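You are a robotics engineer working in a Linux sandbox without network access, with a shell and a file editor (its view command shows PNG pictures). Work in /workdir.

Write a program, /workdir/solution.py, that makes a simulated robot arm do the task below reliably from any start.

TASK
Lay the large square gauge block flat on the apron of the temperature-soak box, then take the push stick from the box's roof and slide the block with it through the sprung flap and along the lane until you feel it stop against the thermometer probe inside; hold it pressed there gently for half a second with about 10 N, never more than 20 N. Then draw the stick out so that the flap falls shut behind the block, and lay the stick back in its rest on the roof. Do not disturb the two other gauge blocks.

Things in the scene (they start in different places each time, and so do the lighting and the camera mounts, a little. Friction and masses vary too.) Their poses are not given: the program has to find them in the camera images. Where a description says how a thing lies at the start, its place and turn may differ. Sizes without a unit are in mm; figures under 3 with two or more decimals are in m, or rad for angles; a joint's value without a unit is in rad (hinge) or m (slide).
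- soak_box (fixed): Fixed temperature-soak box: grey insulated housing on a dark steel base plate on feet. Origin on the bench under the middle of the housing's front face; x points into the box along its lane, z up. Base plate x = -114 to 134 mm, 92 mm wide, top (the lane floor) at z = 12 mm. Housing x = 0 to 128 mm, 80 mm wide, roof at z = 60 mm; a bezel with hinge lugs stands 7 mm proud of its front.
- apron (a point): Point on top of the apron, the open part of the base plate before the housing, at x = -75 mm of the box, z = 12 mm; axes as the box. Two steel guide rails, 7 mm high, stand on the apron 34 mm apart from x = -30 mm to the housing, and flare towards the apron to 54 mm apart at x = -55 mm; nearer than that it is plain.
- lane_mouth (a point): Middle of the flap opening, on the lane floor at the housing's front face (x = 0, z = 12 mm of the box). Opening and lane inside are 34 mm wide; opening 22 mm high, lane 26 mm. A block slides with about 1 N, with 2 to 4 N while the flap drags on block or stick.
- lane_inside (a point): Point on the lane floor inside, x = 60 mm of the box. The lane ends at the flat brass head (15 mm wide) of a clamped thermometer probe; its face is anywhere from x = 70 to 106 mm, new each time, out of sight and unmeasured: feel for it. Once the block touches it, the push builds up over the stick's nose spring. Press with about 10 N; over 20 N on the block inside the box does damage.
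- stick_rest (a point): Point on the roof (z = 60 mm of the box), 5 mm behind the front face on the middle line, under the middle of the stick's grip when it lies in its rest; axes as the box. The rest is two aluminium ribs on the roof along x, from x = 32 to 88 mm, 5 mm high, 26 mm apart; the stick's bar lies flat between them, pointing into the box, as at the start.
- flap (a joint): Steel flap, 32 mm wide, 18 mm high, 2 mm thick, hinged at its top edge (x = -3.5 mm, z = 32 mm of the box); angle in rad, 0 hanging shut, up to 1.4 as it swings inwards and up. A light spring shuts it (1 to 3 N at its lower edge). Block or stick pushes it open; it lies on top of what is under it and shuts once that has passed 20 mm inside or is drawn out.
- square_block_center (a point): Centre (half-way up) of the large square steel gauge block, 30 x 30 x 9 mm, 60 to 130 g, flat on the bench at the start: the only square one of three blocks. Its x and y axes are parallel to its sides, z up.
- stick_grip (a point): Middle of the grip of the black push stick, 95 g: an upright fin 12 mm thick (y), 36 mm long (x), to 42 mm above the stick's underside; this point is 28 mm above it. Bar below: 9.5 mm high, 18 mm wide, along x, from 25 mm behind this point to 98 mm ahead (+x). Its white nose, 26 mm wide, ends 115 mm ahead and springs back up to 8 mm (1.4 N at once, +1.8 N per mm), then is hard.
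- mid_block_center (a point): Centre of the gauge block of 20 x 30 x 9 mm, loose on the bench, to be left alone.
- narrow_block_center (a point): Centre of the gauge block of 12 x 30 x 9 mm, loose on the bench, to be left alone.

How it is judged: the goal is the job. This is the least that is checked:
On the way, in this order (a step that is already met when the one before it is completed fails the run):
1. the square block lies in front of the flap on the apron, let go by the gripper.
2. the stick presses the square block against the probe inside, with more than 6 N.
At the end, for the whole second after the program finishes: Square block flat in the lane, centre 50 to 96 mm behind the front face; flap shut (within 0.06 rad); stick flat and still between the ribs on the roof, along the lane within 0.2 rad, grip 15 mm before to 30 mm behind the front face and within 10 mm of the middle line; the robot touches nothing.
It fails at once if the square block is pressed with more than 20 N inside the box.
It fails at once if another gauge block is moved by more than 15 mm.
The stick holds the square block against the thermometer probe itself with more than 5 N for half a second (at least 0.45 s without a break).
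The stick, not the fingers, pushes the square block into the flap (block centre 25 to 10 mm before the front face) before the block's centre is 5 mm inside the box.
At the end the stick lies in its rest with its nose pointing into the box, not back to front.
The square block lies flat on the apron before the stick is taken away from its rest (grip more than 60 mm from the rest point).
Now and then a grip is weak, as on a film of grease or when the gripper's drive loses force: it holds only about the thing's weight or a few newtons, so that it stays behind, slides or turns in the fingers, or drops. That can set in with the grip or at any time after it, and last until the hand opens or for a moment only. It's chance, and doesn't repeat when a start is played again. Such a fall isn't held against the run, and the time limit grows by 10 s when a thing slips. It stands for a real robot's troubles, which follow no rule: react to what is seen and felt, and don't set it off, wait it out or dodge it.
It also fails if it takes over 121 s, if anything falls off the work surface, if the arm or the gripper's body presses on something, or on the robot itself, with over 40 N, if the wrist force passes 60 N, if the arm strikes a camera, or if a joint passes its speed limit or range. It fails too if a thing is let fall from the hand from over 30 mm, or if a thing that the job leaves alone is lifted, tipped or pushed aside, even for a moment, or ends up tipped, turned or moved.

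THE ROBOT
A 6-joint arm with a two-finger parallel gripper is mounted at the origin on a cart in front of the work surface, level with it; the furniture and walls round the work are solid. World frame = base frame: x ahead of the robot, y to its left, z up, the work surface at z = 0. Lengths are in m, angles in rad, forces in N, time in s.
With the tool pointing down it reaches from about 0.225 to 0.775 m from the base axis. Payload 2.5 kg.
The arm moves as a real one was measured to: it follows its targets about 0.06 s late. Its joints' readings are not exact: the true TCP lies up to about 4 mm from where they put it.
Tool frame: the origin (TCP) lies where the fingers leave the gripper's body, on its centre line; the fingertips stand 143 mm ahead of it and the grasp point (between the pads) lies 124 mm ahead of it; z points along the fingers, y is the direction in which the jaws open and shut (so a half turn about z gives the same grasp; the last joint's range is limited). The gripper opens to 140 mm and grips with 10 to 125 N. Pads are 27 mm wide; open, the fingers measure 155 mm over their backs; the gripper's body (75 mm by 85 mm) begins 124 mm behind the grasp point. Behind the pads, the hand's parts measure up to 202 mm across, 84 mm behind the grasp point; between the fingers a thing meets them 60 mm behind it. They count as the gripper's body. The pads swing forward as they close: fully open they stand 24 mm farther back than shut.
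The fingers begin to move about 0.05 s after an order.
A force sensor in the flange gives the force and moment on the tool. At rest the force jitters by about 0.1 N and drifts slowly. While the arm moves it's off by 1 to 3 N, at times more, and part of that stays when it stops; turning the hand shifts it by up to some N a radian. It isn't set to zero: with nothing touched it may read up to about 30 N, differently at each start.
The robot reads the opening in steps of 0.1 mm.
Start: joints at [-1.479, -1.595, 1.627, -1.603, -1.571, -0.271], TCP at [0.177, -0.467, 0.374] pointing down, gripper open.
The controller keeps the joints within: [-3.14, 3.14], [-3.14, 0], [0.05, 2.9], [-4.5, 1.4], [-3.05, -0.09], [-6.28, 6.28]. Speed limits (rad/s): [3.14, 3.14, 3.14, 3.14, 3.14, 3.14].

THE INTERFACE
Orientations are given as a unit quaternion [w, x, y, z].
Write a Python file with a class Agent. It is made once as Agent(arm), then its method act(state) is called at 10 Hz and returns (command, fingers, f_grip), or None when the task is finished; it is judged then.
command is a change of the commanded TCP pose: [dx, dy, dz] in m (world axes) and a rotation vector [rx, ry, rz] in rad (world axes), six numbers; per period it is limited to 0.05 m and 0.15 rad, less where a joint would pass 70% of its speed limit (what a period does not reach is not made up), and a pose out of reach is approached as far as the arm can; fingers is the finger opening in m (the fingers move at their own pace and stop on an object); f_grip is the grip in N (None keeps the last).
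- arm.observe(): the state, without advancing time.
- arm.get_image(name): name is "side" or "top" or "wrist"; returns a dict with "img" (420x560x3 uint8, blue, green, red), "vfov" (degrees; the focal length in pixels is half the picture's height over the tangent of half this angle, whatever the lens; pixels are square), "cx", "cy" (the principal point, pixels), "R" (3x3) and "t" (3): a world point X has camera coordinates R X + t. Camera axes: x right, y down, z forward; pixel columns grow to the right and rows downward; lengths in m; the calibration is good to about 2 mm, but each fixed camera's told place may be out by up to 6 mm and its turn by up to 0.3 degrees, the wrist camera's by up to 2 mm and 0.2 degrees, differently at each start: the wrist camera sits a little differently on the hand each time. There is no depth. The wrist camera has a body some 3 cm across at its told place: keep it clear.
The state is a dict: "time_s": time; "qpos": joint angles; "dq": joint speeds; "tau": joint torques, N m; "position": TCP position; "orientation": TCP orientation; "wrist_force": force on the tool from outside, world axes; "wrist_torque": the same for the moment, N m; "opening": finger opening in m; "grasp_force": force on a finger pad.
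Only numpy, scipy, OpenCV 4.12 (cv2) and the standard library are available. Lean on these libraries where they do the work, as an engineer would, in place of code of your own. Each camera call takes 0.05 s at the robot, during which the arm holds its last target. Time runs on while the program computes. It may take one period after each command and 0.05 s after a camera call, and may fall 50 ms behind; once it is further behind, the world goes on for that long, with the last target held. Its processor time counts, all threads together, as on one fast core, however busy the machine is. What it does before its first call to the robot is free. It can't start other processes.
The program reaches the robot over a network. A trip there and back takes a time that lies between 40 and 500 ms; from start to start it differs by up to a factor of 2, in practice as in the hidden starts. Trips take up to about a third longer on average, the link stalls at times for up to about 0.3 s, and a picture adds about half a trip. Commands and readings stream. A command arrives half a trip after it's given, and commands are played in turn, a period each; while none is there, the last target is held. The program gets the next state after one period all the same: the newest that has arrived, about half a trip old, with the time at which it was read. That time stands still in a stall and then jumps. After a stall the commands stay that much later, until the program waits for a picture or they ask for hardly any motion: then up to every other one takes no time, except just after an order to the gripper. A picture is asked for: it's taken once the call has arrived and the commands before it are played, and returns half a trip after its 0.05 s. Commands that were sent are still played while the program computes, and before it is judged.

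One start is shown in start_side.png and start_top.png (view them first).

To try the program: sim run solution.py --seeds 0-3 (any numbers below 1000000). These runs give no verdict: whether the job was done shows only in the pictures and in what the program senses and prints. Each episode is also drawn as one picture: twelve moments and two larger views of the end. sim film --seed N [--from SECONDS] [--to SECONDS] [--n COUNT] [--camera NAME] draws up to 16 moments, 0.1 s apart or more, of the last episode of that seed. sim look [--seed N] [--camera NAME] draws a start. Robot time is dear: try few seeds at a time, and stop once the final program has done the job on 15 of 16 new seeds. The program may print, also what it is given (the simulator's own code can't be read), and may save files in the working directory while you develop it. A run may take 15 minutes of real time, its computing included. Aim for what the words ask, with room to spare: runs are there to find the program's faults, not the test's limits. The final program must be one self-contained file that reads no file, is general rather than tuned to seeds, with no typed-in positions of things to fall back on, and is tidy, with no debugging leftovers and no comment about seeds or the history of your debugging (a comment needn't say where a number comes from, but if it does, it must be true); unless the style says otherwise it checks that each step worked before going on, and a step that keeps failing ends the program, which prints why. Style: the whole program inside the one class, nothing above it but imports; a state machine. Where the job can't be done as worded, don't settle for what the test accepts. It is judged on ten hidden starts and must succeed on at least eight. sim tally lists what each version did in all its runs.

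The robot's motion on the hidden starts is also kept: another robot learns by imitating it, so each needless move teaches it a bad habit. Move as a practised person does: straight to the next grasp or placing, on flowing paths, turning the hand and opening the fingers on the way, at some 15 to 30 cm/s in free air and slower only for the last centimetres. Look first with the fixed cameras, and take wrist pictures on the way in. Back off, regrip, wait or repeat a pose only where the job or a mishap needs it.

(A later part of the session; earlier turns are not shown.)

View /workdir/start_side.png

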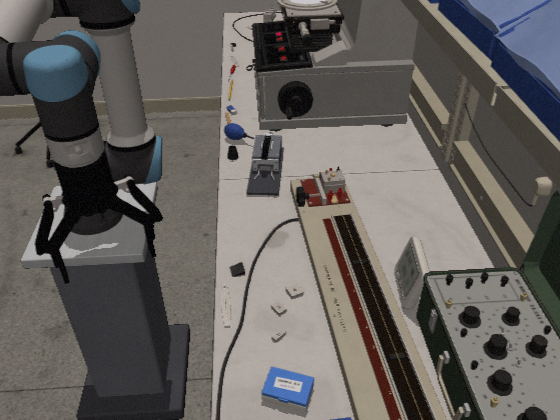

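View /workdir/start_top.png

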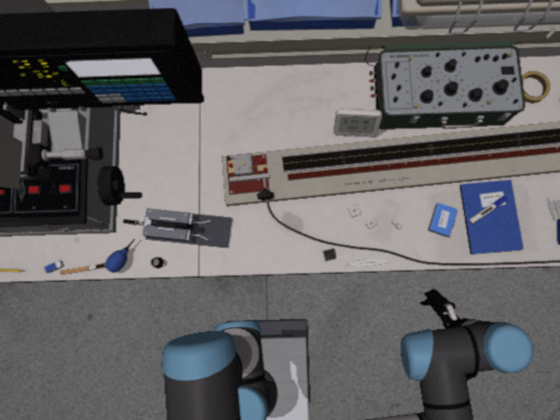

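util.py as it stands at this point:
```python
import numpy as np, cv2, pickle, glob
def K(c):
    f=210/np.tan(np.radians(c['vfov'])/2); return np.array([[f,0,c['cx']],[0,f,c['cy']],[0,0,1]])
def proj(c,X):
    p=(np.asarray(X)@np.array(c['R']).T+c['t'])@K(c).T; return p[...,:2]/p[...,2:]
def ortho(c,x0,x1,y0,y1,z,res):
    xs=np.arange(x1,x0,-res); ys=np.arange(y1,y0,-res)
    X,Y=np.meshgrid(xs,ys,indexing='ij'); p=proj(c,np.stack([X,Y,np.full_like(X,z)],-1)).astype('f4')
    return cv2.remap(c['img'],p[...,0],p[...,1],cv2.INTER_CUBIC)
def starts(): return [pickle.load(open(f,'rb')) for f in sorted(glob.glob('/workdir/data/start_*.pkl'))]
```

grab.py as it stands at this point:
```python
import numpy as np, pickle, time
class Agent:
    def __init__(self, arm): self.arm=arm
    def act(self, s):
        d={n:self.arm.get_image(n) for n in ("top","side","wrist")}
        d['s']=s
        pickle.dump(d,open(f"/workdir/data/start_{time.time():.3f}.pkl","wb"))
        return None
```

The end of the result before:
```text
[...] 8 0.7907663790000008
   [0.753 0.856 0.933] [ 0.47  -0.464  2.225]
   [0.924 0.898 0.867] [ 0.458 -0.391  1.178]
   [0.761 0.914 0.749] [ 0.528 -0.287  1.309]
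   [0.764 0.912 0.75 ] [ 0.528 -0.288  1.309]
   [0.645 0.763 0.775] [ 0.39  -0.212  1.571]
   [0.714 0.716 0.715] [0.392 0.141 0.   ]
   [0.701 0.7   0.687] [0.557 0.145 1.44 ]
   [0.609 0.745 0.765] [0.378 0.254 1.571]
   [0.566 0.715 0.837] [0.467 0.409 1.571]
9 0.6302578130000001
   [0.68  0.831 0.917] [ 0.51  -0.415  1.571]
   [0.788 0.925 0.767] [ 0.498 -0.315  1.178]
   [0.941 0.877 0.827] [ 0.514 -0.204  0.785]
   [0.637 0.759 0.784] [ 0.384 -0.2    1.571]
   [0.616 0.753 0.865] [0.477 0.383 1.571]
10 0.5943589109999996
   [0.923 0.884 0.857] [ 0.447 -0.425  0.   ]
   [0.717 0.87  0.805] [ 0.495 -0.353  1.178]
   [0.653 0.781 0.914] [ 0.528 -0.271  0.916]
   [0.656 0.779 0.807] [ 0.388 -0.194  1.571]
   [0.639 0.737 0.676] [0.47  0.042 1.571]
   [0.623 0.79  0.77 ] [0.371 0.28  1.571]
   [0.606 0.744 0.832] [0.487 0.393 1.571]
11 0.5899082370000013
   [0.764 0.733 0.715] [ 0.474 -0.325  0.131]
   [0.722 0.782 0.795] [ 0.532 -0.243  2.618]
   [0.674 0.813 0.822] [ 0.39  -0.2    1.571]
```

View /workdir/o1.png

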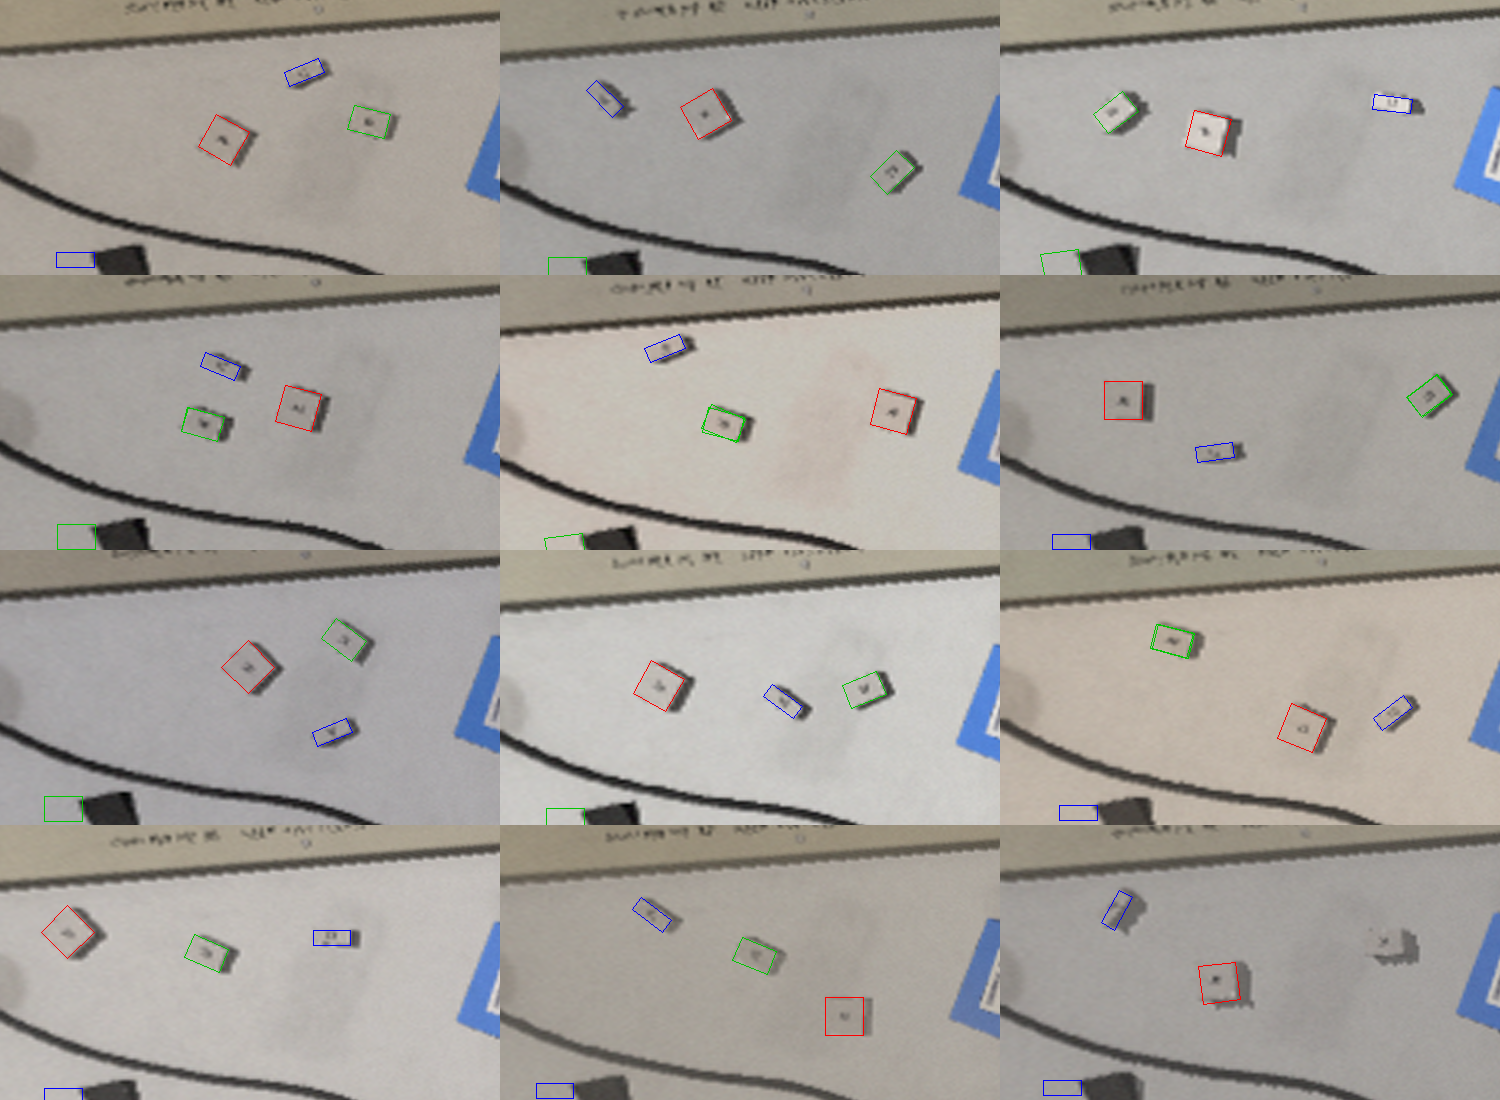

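```bash
cd /workdir; cat > t2.py <<'E'
from util import *
import time
from scipy import ndimage
from scipy.optimize import least_squares
from scipy.spatial.transform import Rotation as Rot
def plan(c,pose,n,res,img):
    x,y,z,a=pose; A=Rot.from_euler('z',a).as_matrix()[:,:2]*res
    H=K(c)@np.c_[c['R']@A,c['R']@([x,y,z]-A@[n,n])+c['t']]
    return cv2.warpPerspective(img,H,(2*n+1,2*n+1),flags=cv2.INTER_LINEAR|cv2.WARP_INVERSE_MAP,borderMode=cv2.BORDER_REPLICATE)
def square(c,centre,reach):
    res=.0006; h=25; m=int(reach/res); n=m+h+3
    L=np.log(c['img'].astype('f4')+12); best=(-1,)
    for a in np.radians(np.arange(0,90,2)):
        P=plan(c,(*centre,a),n,res,L)
        E=[]
        for dx,dy in((1,0),(0,1)):
            g=np.clip(cv2.Sobel(P,-1,dx,dy,scale=.25),-.08,.08)
            g=abs(cv2.blur(g,(1+42*dy,1+42*dx))).max(2)
            for s in(-h,h): E.append(g[n-m+s*dy:n+m+1+s*dy,n-m+s*dx:n+m+1+s*dx]/.08)
        G=P.mean(2); G=np.clip(cv2.morphologyEx(G,cv2.MORPH_BLACKHAT,np.ones((7,7))),0,.4)
        lab=np.clip((cv2.GaussianBlur(G,(0,0),4)-cv2.blur(G,(35,35)))[n-m:n+m+1,n-m:n+m+1]/.1,0,1)
        S=np.mean(np.sqrt(E),0)*(.6+.4*lab)
        _,s,_,l=cv2.minMaxLoc(S)
        if s>best[0]: best=(s,*(centre[:2]+Rot.from_euler('z',a).as_matrix()[:2,:2]@(np.array(l)-m)*res),a,lab[l[1],l[0]],*[e[l[1],l[0]] for e in E])
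    return np.array(best)
if __name__=='__main__':
  np.set_printoptions(precision=4,suppress=True,linewidth=170)
  T=[[(.491,-.464),(.481,-.328),(.542,-.282)],[(.5,-.248),(.504,-.494),(.459,-.322)]]
  for k,f in enumerate(sorted(glob.glob('data/ex_*'))[:2]):
    log,pics=pickle.load(open(f,'rb'))
    for j in (2,3,4):
        for p in T[k]:
            t=time.process_time();r=square(pics[j],np.r_[p,.009],.02);print(k,j,r,'%.2f'%(time.process_time()-t))
E
python3 t2.py
```

```text
0 2 [ 0.8647  0.4964 -0.4668  1.2915  1.      0.5125  1.      0.9691  0.5751] 0.10
0 2 [ 0.648   0.4857 -0.331   1.2217  0.9032  0.3689  0.5936  0.7191  0.2216] 0.10
0 2 [ 0.5558  0.5496 -0.2874  0.1745  0.9102  0.0343  0.7708  0.4281  0.3463] 0.11
0 3 [ 0.8494  0.4953 -0.4665  1.2915  1.      0.4459  1.      0.9921  0.5384] 0.10
0 3 [ 0.6513  0.4852 -0.3306  1.2566  0.9194  0.2093  0.598   0.967   0.2285] 0.10
0 3 [ 0.5249  0.5546 -0.2846  0.2793  0.2189  0.7555  0.6517  0.5007  0.4483] 0.10
0 4 [ 0.8019  0.495  -0.4676  1.2915  1.      0.3262  1.      0.613   0.7283] 0.12
0 4 [ 0.6169  0.4834 -0.3306  1.2915  0.8071  0.2685  0.7509  0.9375  0.1031] 0.13
0 4 [ 0.5449  0.5496 -0.2846  0.1396  0.7039  0.1295  1.      0.1911  0.4564] 0.14
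1 2 [ 0.8316  0.5043 -0.2445  1.5359  1.      1.      0.4307  0.9995  0.4494] 0.12
1 2 [ 0.6642  0.5067 -0.4916  0.733   0.9671  0.0125  1.      0.4485  0.8292] 0.13
1 2 [ 0.5066  0.4616 -0.3201  0.2443  0.553   0.2469  0.4421  0.6699  0.2376] 0.12
1 3 [ 0.8324  0.5043 -0.2445  1.5359  1.      1.      0.5228  0.9927  0.3722] 0.12
1 3 [ 0.686   0.5071 -0.4912  0.733   1.      0.0173  0.9846  0.4949  0.8406] 0.12
1 3 [ 0.5058  0.4627 -0.3199  0.384   0.6812  0.1879  0.4712  0.5006  0.2418] 0.12
1 4 [ 0.8913  0.5055 -0.2458  1.5359  1.      1.      0.6204  1.      0.6047] 0.12
1 4 [ 0.7086  0.507  -0.4911  0.7679  1.      0.0223  0.9681  0.5944  0.8653] 0.12
1 4 [ 0.5382  0.4719 -0.3298  0.9076  0.7792  0.2487  0.193   0.8191  0.2687] 0.12
```

```bash
cd /workdir; cat > solution.py <<'E'
import cv2
import numpy as np
from scipy.optimize import least_squares
from scipy.spatial.transform import Rotation


class Agent:
    """Soaks the square gauge block: onto the apron, then into the box with the push stick."""

    PERIOD = 0.1
    FINGER_LENGTH = 0.143
    FAST, SLOW = 0.26, 0.05

    FLOOR, ROOF, APRON_X, REST_X = 0.012, 0.060, -0.075, 0.005
    BLOCK_SIDE, BLOCK_HEIGHT = 0.030, 0.009
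    BLOCK_WIDTHS = (0.030, 0.020, 0.012)
    NOSE, FIN_WIDTH, NOSE_SPRING = 0.115, 0.012, 1800.0
    PROBE_RANGE = (0.070, 0.106)
    PRESS_FORCE = 10.0

    BLOCK_GRASP_HEIGHT = 0.004
    STICK_GRASP_HEIGHT = 0.015

    class Failed(Exception):
        pass

    def __init__(self, arm):
        cv2.setNumThreads(1)
        self.arm = arm
        self.state = None
        self.machine = self.run()
        self.fingers, self.grip_force = 0.14, 40.0
        self.camera_shift = np.zeros(3)
        rail = [(-9, 17, 19), (-30, 17, 19), (-55, 27, 19)]
        rail_back = [(-54, 29.8, 19), (-29.5, 20, 19), (-9, 20, 19)]
        self.box_model = self.outline(
            [(-114, 0, 12), (-114, 46, 12), (-12, 46, 12)], rail[::-1], rail_back[::-1],
            [(36, 13, 65), (84, 13, 65)], [(84, 16, 65), (36, 16, 65)],
            [(6, 40, 59), (122, 40, 59)], [(128, 35, 59), (128, 12, 59)])
        self.stick_model = self.outline(
            [(28, 9, 9.5), (98, 9, 9.5), (98, 0, 9.5)],
            [(115, 0, 9.5), (115, 13, 9.5), (107, 13, 9.5), (107, 8, 9.5)], step=2)
        self.block_model = self.outline([(15, 0, 9), (15, 15, 9), (-15, 15, 9), (-15, 0, 9)][::1], step=2)

    # ---------------------------------------------------------------- state machine

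    def act(self, state):
        self.state = state
        return next(self.machine, None)

    def run(self):
        self.hand = self.measured_hand()
        step = self.survey
        try:
            while step is not None:
                self.note(step.__name__)
                step = yield from step()
        except self.Failed as reason:
            print(f"Stopped: {reason}")

    def note(self, *a):
        pass

    def survey(self):
        self.box = self.find_box(self.picture("top"))
        self.candidates = self.find_blocks(self.picture("side"))
        self.note(self.box, self.candidates)
        yield from ()
        return self.pick_block

    def pick_block(self):
        guess = self.candidates[0]
        self.fingers = 0.05
        hover = self.grasp_pose(guess)
        hover = self.offset(hover, x=-0.01, z=0.05)
        yield from self.move((hover, self.FAST))
        view = self.picture("wrist")
        self.align_camera(view)
        block, scores = self.match_block(view, guess, 0.02)
        self.note(block, scores)
        grasp = self.grasp_pose(block)
        yield from self.move((self.offset(grasp, z=0.02), 0.15), (grasp, self.SLOW))
        yield from self.close(40)
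        return self.place_block

    def place_block(self):
        h = self.BLOCK_GRASP_HEIGHT
        over = self.offset(self.box, x=self.APRON_X, z=self.FLOOR + h + 0.02)
        up = self.offset(self.hand, z=0.035)
        yield from self.move((up, 0.12), (over, self.FAST))
        view = self.picture("wrist")
        self.box, q = self.fit(view, self.box_model, self.box, (0.012, 0.012, 0.003, 0.07, 0, 0))
        self.note(self.box, q)
        down = self.offset(self.box, x=self.APRON_X, z=self.FLOOR + h + 0.001)
        down[2] = self.FLOOR + h + 0.0015
        yield from self.move((down, self.SLOW))
        yield from self.release(0.044)
        return self.pick_stick

    def pick_stick(self):
        rest = self.offset(self.box, x=self.REST_X, z=self.ROOF)
        rest[2] = self.ROOF
        hover = self.offset(rest, z=0.058)
        yield from self.move((self.offset(self.hand, z=0.03), 0.15), (self.offset(hover, x=-0.06), self.FAST), (hover, self.FAST))
        view = self.picture("wrist")
        box, q = self.fit(view, self.box_model, self.box, (0.003, 0.003, 0.003, 0.02, 0, 0))
        stick, r = self.fit(view, self.stick_model, self.offset(box, x=self.REST_X, z=self.ROOF), (0.012, 0.005, 0, 0.08, 0, 0))
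        self.note(box, q, self.relative(box, stick), r)
        box[2] = 0
        self.box = box
        grasp = self.offset(box, x=self.relative(box, stick)[0], z=self.ROOF + self.STICK_GRASP_HEIGHT)
        yield from self.move((self.offset(grasp, z=0.015), 0.12), (grasp, self.SLOW))
        yield from self.close(80)
        return self.bring_stick

    def lane(self, nose, z):
        return self.offset(self.box, x=nose - self.NOSE, z=z + self.STICK_GRASP_HEIGHT)

    def see_held(self):
        view = self.picture("wrist")
        hand = view["hand"]
        stick, r = self.fit(view, self.stick_model, self.offset(hand, z=-self.STICK_GRASP_HEIGHT), (0.006, 0.003, 0, 0.03, 0.05, 0))
        self.note(self.relative(hand, stick), r)

    def bring_stick(self):
        yield from self.move((self.offset(self.hand, z=0.012), 0.06))
        self.see_held()
        yield from self.move((self.lane(-0.03, self.ROOF + 0.012), self.FAST), (self.lane(-0.102, 0.035), 0.2),
                             (self.lane(-0.102, self.FLOOR + 0.002), 0.08))
        self.see_held()
        return self.push

    def push(self):
        z = self.FLOOR + 0.002
        axis = self.rotation(self.box).apply([-1, 0, 0])
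        drag = []
        def watch():
            drag.append(self.state["wrist_force"] @ axis)
        yield from self.move((self.lane(-0.085, z), 0.04), (self.lane(0.030, z), 0.06), (self.lane(0.038, z), 0.02), watch=watch)
        base = np.median(drag[-5:])
        nose, since = 0.038, None
        while True:
            force = self.state["wrist_force"] @ axis - base
            at = self.relative(self.box, self.measured_hand())[0] + self.NOSE
            if force > self.PRESS_FORCE - 1.5:
                since = since or self.state["time_s"]
                if self.state["time_s"] - since >= 0.5:
                    break
            else:
                since = None
            if at > 0.085:
                raise self.Failed("no probe")
            goal = at + (self.PRESS_FORCE - max(force, 0)) / self.NOSE_SPRING
            nose += np.clip(0.7 * (goal - nose), -0.0012, 0.0012)
            yield self.command(self.lane(nose, z))
        self.note(at, force, base)
        yield from self.move((self.lane(-0.025, z), 0.08))
        self.see_held()
        yield from self.move((self.lane(-0.028, self.ROOF + 0.016), 0.2), (self.lane(self.REST_X + self.NOSE, self.ROOF + 0.012), 0.2))
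        self.see_held()
        yield from self.move((self.lane(self.REST_X + self.NOSE, self.ROOF + 0.0007), 0.04))
        yield from self.release(0.04)
        yield from self.move((self.offset(self.hand, z=0.06), 0.15))
        self.picture("wrist")
        return None

    def grasp_pose(self, block):
        yaw = self.nearest_turn(block[3], 0.2, np.pi / 2)
        return self.pose(*block[:2], block[2] + self.BLOCK_GRASP_HEIGHT, yaw)

    # ---------------------------------------------------------------- poses

    @staticmethod
    def pose(x=0.0, y=0.0, z=0.0, yaw=0.0, pitch=0.0, roll=0.0):
        return np.array([x, y, z, yaw, pitch, roll], float)

    @staticmethod
    def rotation(pose):
        return Rotation.from_euler("ZYX", pose[..., 3:])

    @staticmethod
    def nearest_turn(angle, wanted, period):
        return angle + period * np.round((wanted - angle) / period)

    def compose(self, frame, local):
        turn = self.rotation(frame)
        return np.r_[frame[:3] + turn.apply(local[:3]), (turn * self.rotation(local)).as_euler("ZYX")]

    def relative(self, frame, pose):
        back = self.rotation(frame).inv()
        return np.r_[back.apply(pose[:3] - frame[:3]), (back * self.rotation(pose)).as_euler("ZYX")]

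    def offset(self, frame, **local):
        return self.compose(frame, self.pose(**local))

    def measured_hand(self):
        tool = Rotation.from_quat(self.state["orientation"], scalar_first=True)
        tips = self.state["position"] + tool.apply([0, 0, self.FINGER_LENGTH])
        return np.r_[tips, (tool * Rotation.from_euler("x", np.pi)).as_euler("ZYX")]

    # ---------------------------------------------------------------- motion

    def command(self, hand):
        old, new = (self.offset(pose, z=self.FINGER_LENGTH) for pose in (self.hand, hand))
        turn = self.rotation(new) * self.rotation(old).inv()
        self.hand = np.array(hand)
        return np.r_[new[:3] - old[:3], turn.as_rotvec()], self.fingers, self.grip_force

    def move(self, *legs, watch=None):
        points, times = [self.hand], [0.0]
        for pose, speed in legs:
            change = pose - points[-1]
            times.append(times[-1] + max(np.linalg.norm(change[:3]) / speed, np.abs(change[3:]).max() / 1.1, 0.01))
            points.append(pose)
        window = np.hanning(53)[1:-1]
        steps = int(np.ceil(times[-1] / self.PERIOD + 3.5))
        clock = np.arange(1, steps + 1)[:, None] * (times[-1] + 0.4) / steps - np.linspace(0, 0.4, len(window))
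        path = np.stack([np.interp(clock, times, column) @ window for column in np.transpose(points)], 1) / window.sum()
        for pose in path:
            if watch and watch():
                return False
            yield self.command(pose)
        return True

    def wait(self, done, limit):
        for _ in range(round(limit / self.PERIOD)):
            if done():
                return True
            yield self.command(self.hand)
        return done()

    def close(self, force):
        self.fingers, self.grip_force = 0.0, force
        yield from self.wait(lambda: self.state["grasp_force"] > force / 2, 1.5)

    def release(self, opening):
        self.fingers = opening
        yield from self.wait(lambda: self.state["opening"] > opening - 0.008, 1.5)

    # ---------------------------------------------------------------- vision

    def picture(self, name):
        shot = self.arm.get_image(name)
        self.state = self.arm.observe()
        image, R, t = shot["img"], np.array(shot["R"]), np.array(shot["t"])
        focal = image.shape[0] / 2 / np.tan(np.radians(shot["vfov"]) / 2)
        view = {"K": np.array([[focal, 0, shot["cx"]], [0, focal, shot["cy"]], [0, 0, 1]]), "R": R, "t": t,
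                "colour": np.log(image.astype(np.float32) + 12),
                "grey": cv2.cvtColor(image, cv2.COLOR_BGR2GRAY).astype(np.float32),
                "clear": np.ones(image.shape[:2], np.float32)}
        if name == "wrist":
            view["t"] = t + self.camera_shift
            view["hand"] = self.measured_hand()
            half = self.state["opening"] / 2
            tips = [self.offset(view["hand"], x=0.0135, y=y)[:3] for y in (half, -half)]
            (left, row), (right, _) = self.project(view, np.array(tips)).astype(int)
            view["clear"][row - 4:] = 0
            view["clear"][row - 4:370, left + 5:right - 4] = 1
        return view

    def align_camera(self, view):
        pass

    @staticmethod
    def project(view, points):
        pixels = (points @ view["R"].T + view["t"]) @ view["K"].T
        return pixels[..., :2] / pixels[..., 2:]

    @staticmethod
    def sample(image, pixels):
        return cv2.remap(image, pixels.astype(np.float32), None, cv2.INTER_LINEAR)

    def plan_view(self, view, image, centre, half_size, scale):
        """The image as seen from straight above, in the plane and axes of the pose `centre`."""
        half = np.round(np.broadcast_to(half_size, 2) / scale).astype(int)
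        axes = self.rotation(centre).as_matrix()[:, :2] * scale
        homography = view["K"] @ np.c_[view["R"] @ axes, view["R"] @ (centre[:3] - axes @ half) + view["t"]]
        return cv2.warpPerspective(image, homography, tuple(2 * half + 1), borderMode=cv2.BORDER_REPLICATE,
                                   flags=cv2.INTER_LINEAR | cv2.WARP_INVERSE_MAP)

    def find_box(self, view):
        scale, centre, half = 0.005, self.pose(0.5, 0, 0.03), np.array([0.35, 0.7])
        plan = self.plan_view(view, cv2.GaussianBlur(view["grey"], (0, 0), 0.7), centre, half, scale)
        v, u = np.mgrid[-30:31, -30:31] * scale

        def patch(x, y, start, end, width):
            return np.clip(0.5 + np.minimum(np.minimum(x - start, end - x), width / 2 - abs(y)) / scale, 0, 1)

        def match(yaw):
            x, y = u * np.cos(yaw) + v * np.sin(yaw), v * np.cos(yaw) - u * np.sin(yaw)
            shade = (1 - 0.65 * patch(x, y, -0.114, 0.134, 0.092) + 0.3 * patch(x, y, 0, 0.128, 0.08)
                     - 0.55 * patch(x, y, -0.02, 0.103, 0.018))
            mask = patch(x, y, -0.134, 0.134, 0.132) > 0.5
            scores = cv2.matchTemplate(plan, shade.astype(np.float32), cv2.TM_CCOEFF_NORMED, mask=mask.astype(np.uint8))
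            _, score, _, corner = cv2.minMaxLoc(np.nan_to_num(scores, posinf=0))
            return score, *(centre[:2] - half + (np.array(corner) + 30) * scale), yaw

        rough = max(map(match, np.radians(np.arange(-180, 180, 12))))
        score, x, y, yaw = max(map(match, rough[3] + np.radians(np.arange(-8, 9, 2))))
        if score < 0.6:
            raise self.Failed("the soak box is not to be seen")
        return self.pose(x, y, 0, yaw)

    def find_blocks(self, view):
        scale, centre, half = 0.0015, self.pose(0.5, 0, self.BLOCK_HEIGHT), np.array([0.27, 0.69])
        colour = self.plan_view(view, view["colour"], centre, half, scale)
        grey = colour.mean(2)
        bench = np.median(colour[grey > np.percentile(grey, 75)], 0)
        clear = (abs(grey - bench.mean()) < 0.22) & (np.ptp(colour - bench, axis=2) < 0.1)
        v, u = np.mgrid[-22:23, -22:23].astype(np.float32) * scale
        ring = abs(np.hypot(u, v) - 0.029) < 0.004
        dark = np.minimum(cv2.morphologyEx(grey, cv2.MORPH_BLACKHAT, np.ones((15, 15))), bench.mean() - grey)
        dark = np.clip(dark, 0, 0.8)
        _, labels, stats, centroids = cv2.connectedComponentsWithStats((dark > 0.2).astype(np.uint8))
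        long = stats[:, 2:4].max(1) * scale > 0.065
        dark[cv2.dilate((long[labels] & (labels > 0)).astype(np.uint8), np.ones((3, 3))) > 0] = 0
        eye = -view["R"].T @ view["t"]
        number = 0.7 * np.exp(-(u * u + v * v) / 0.0035 ** 2)

        def match(patch, lean, width, yaw):
            x, y = u - lean[:, 0, None, None], v - lean[:, 1, None, None]
            cos, sin = float(np.cos(yaw)), float(np.sin(yaw))
            outside = np.maximum(abs(x * cos + y * sin) - self.BLOCK_SIDE / 2, abs(y * cos - x * sin) - width / 2)
            slices = np.clip(0.5 - outside / 0.002, 0, 1)
            scores = cv2.matchTemplate(patch, slices.max(0) - slices[0] + number, cv2.TM_CCOEFF_NORMED)
            _, score, _, corner = cv2.minMaxLoc(scores)
            return score, *((np.array(corner) - 10) * scale), yaw

        found = []
        for centroid in centroids[~long & (stats[:, 4] > 20)]:
            lean = (eye[:2] - (centre[:2] - half + centroid * scale)) * self.BLOCK_HEIGHT / eye[2]
            spot = centroid - 1.5 * lean / scale
            if cv2.getRectSubPix(clear.astype(np.float32), ring.shape, spot)[ring].mean() < 0.55:
                continue
            patch = cv2.getRectSubPix(dark, (65, 65), spot)
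            lean = np.linspace(0, lean, 4, dtype=np.float32)
            square, *others = (max(match(patch, lean, width, yaw) for yaw in np.radians(np.arange(0, 180, 7.5)))
                               for width in self.BLOCK_WIDTHS)
            place = centre[:2] - half + spot * scale + square[1:3]
            found.append((2 * square[0] - max(others)[0], *place, square[3]))
        blocks = []
        for _, x, y, yaw in sorted(found, reverse=True):
            if all(np.hypot(x - other[0], y - other[1]) > 0.025 for other in blocks):
                blocks.append(self.pose(x, y, 0, yaw))
        return blocks[:5]

    def match_block(self, view, guess, reach):
        scale = 0.0006
        m = round(reach / scale)
        n = m + 30
        best = {width: (0, guess) for width in self.BLOCK_WIDTHS}
        for yaw in np.radians(np.arange(0, 90, 2)):
            frame = self.pose(*guess[:2], guess[2] + self.BLOCK_HEIGHT, yaw)
            plan = self.plan_view(view, view["colour"], frame, n * scale, scale)
            marks = np.clip(cv2.morphologyEx(plan[..., 1], cv2.MORPH_BLACKHAT, np.ones((7, 7))), 0, 0.4)
            number = (cv2.GaussianBlur(marks, (0, 0), 4) - cv2.blur(marks, (35, 35)))[30:-30, 30:-30]
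            number = np.clip(number / max(number.max(), 0.06), 0, 1)
            slopes = [np.clip(cv2.Sobel(plan, -1, dx, 1 - dx, scale=3), -1, 1) for dx in (1, 0)]

            def sides(axis, apart, length):
                span = round(length / scale / 2 - 4) * 2 + 1
                blue, green, red = cv2.split(abs(cv2.blur(slopes[axis], (span, 1) if axis else (1, span))))
                line = np.sqrt(np.maximum(np.maximum(blue, green), red))
                gap = round(apart / scale / 2)
                return (np.roll(line, gap, 1 - axis) + np.roll(line, -gap, 1 - axis))[30:-30, 30:-30] / 4

            for size in {size for w in self.BLOCK_WIDTHS for size in ((w, self.BLOCK_SIDE), (self.BLOCK_SIDE, w))}:
                scores = (sides(0, *size) + sides(1, *size[::-1])) * (0.6 + 0.4 * number)
                _, score, _, (i, j) = cv2.minMaxLoc(scores)
                if score > best[min(size)][0]:
                    best[min(size)] = score, self.offset(frame, x=(i - m) * scale, y=(j - m) * scale, z=-self.BLOCK_HEIGHT)
        return best[self.BLOCK_SIDE][1], np.array([best[width][0] for width in self.BLOCK_WIDTHS])

    @staticmethod
    def outline(*lines, step=4):
        """Edge points and the normals to their brighter side, from lines in mm that have it on their left.

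        Each line is mirrored in the middle plane y = 0.
        """
        points, normals = [], []
        for line in lines:
            for start, end in zip(np.array(line[:-1], float), np.array(line[1:], float)):
                length = np.linalg.norm(end - start)
                count = max(round(length / step), 1)
                points += [start + (end - start) * (k + 0.5) / count for k in range(count)]
                normals += [np.cross([0, 0, 1], end - start) / length] * count
        model = np.array([np.array(points) / 1000, normals])
        return np.concatenate([model, model * [1, -1, 1]], 1)

    def project_model(self, view, model, poses):
        turns = self.rotation(poses).as_matrix().swapaxes(-1, -2)
        points = model[0] @ turns + poses[..., None, :3]
        pixels = self.project(view, points)
        normals = self.project(view, points + model[1] @ turns * 0.001) - pixels
        return pixels, normals / np.linalg.norm(normals, axis=-1, keepdims=True)

    def fit(self, view, model, guess, spread):
        spread = np.array(spread, float)
        free = spread > 0
        random = np.random.default_rng(0)
        pose = guess
        for blur, share in ((2.0, 1.0), (1.5, 0.4), (1.0, 0.15)):
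            poses = pose + random.uniform(-1, 1, (500, 6)) * spread * share
            poses[0] = pose
            pixels, normals = self.project_model(view, model, poses)
            shade = cv2.GaussianBlur(view["colour"][..., 1], (0, 0), blur)
            contrast = self.sample(shade, pixels + normals * blur) - self.sample(shade, pixels - normals * blur)
            pose = poses[(np.tanh(contrast / 0.25) * (self.sample(view["clear"], pixels + normals * blur) > 0.99)
                          * (self.sample(view["clear"], pixels - normals * blur) > 0.99)).sum(1).argmax()]
        for reach in (3.0, 2.0, 2.0):
            pixels, normals = self.project_model(view, model, pose)
            along = np.arange(-reach, reach + 0.1, 0.25)
            spots = pixels[:, None] + normals[:, None] * along[:, None]
            bright, dim = (self.sample(view["grey"], spots + side * normals[:, None]) for side in (0.75, -0.75))
            rise = np.maximum(bright - dim, 0)
            weights = np.maximum(rise - 0.5 * rise.max(1, keepdims=True), 0) + 1e-6
            edges = pixels + normals * (weights @ along / weights.sum(1))[:, None]
            visible = self.sample(view["clear"], spots).min(1) > 0.99
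            seen = visible & ((rise / (bright + 12)).max(1) > 0.08)

            def misfit(change):
                trial = guess.copy()
                trial[free] += change * spread[free]
                return np.r_[((self.project_model(view, model, trial)[0] - edges) * normals).sum(1)[seen], 0.5 * change]

            result = least_squares(misfit, (pose - guess)[free] / spread[free], loss="cauchy", f_scale=0.5, max_nfev=10)
            pose = guess.copy()
            pose[free] += result.x * spread[free]
        return pose, (abs(result.fun[:seen.sum()]) < 1).sum() / max(visible.sum(), 0.4 * len(visible))
E
cat > mkdev.py <<'E'
"""Builds dev.py: solution.py plus recording (and optional injected faults)."""
import sys
src=open('solution.py').read().replace('class Agent:','class Base:')
src+='''
import pickle, time
np.set_printoptions(precision=4,suppress=True,linewidth=170)
class Spy:
    def __init__(s,arm,o): s.arm=arm; s.o=o
    def observe(s): return s.arm.observe()
    def get_image(s,n):
        c=s.arm.get_image(n); s.o.pics.append(dict(c,name=n,s=s.arm.observe(),hand=getattr(s.o,'hand',None))); return c
class Agent(Base):
    def __init__(s,arm):
        s.pics=[]; s.log=[]; super().__init__(Spy(arm,s))
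    def note(s,*a): print('%.1f'%s.state['time_s'],*a)
    def act(s,state):
        try: r=super().act(state)
        except Exception:
            import traceback; print(traceback.format_exc()); r=None
        s.log.append((state,s.hand.copy(),s.fingers))
        if r is None:
            n="/workdir/data/run_%.2f.pkl"%time.time(); print(n[14:])
            pickle.dump(dict(log=s.log,pics=s.pics,box=getattr(s,'box',None)),open(n,"wb"))
        return r
'''
if len(sys.argv)>1: src+=open(sys.argv[1]).read()
open('dev.py','w').write(src)
E
cat > off.py <<'E'
from util import *
import time, importlib, solution
np.set_printoptions(precision=4,suppress=True,linewidth=170)
class Fake:
    def get_image(s,n): return s.c
    def observe(s): return s.c.get('s')
F=Fake(); A=solution.Agent(F)
def view(c,name=None):
    F.c=c; return A.picture(name or c['name'])
def draw(c,v,model,pose,im=None,k=3,col=(0,0,255)):
    if im is None: im=cv2.resize((255*(c['img']/255)**.7).astype('u1'),None,fx=k,fy=k,interpolation=cv2.INTER_CUBIC)
    for p in A.project_model(v,model,pose)[0]: cv2.circle(im,tuple(np.round((p+.5)*k-.5).astype(int)),1,col,-1)
    return im
def runs(): return sorted(glob.glob('/workdir/data/run_*'))
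def load(f): return pickle.load(open(f if f[0]=='/' else '/workdir/data/'+f,'rb'))
E
cat > t3.py <<'E'
from off import *
ims=[]
for f in sorted(glob.glob('data/ex_*'))[:2]:
    log,pics=pickle.load(open(f,'rb'))
    t=time.process_time(); box=A.find_box(view(pics[0])); t1=time.process_time(); c=A.find_blocks(view(pics[1])); print(box,t1-t,time.process_time()-t1)
    for g in c[:3]:
        t=time.process_time(); print(g,*A.match_block(view(pics[3]),g,.02),time.process_time()-t)
    for j in(5,8):
        v=view(pics[j]); t=time.process_time(); b,q=A.fit(v,A.box_model,box,(0.012, 0.012, 0.003, 0.07, 0, 0)); print(b,q,time.process_time()-t)
        im=draw(pics[j],v,A.box_model,b)
        if j==8:
            s,q=A.fit(v,A.stick_model,A.offset(b,x=.005,z=.06),(0.012, 0.005, 0, 0.08, 0, 0)); print(A.relative(b,s),q); draw(pics[j],v,A.stick_model,s,im,col=(0,255,0))
        ims.append(im[:960,570:1050])
cv2.imwrite('o1.png',np.hstack(ims))
E
python3 t3.py
```

View /workdir/o1.png

```text
[0.46   0.175  0.     1.4312 0.     0.    ] 0.23538744 0.64977153
[ 0.4901 -0.4626  0.      2.8798  0.      0.    ] [ 0.4963 -0.4669  0.      1.2915  0.      0.    ] [0.7806 0.5303 0.6014] 0.08968579500000007
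[0.5499 0.1629 0.     3.0107 0.     0.    ] [0.5546 0.1859 0.     0.8029 0.     0.    ] [0.296  0.3402 0.4534] 0.08640353299999992
[ 0.4769 -0.3273  0.      2.8798  0.      0.    ] [ 0.4853 -0.3306  0.      1.2566  0.      0.    ] [0.5991 0.7556 0.6471] 0.089244565
[0.4616 0.179  0.0005 1.4324 0.     0.    ] 0.9121621621621622 0.06618338600000007
[0.4606 0.1782 0.0032 1.4239 0.     0.    ] 0.8607594936708861 0.06257975400000015
[ 0.0038 -0.0006  0.06   -0.0105  0.      0.    ] 1.0
[0.445  0.08   0.     1.3614 0.     0.    ] 0.23399772000000008 0.536015066
[ 0.4997 -0.2483  0.      1.5708  0.      0.    ] [ 0.5048 -0.2445  0.      1.501   0.      0.    ] [0.7998 0.567  0.5853] 0.08264657200000025
[ 0.507  -0.4898  0.      2.2253  0.      0.    ] [ 0.5069 -0.4915  0.      0.733   0.      0.    ] [0.6677 0.8294 0.6101] 0.08307689200000024
[0.6792 0.1795 0.     3.0107 0.     0.    ] [0.6588 0.161  0.     1.5359 0.     0.    ] [0.2235 0.2906 0.2841] 0.081842462
[ 0.4552  0.0865 -0.0004  1.3862  0.      0.    ] 0.8947368421052632 0.064088865
[0.4544 0.0856 0.0001 1.3816 0.     0.    ] 0.9294871794871795 0.06217917400000017
[0.0033 0.0018 0.06   0.0199 0.     0.    ] 0.9117647058823529
```

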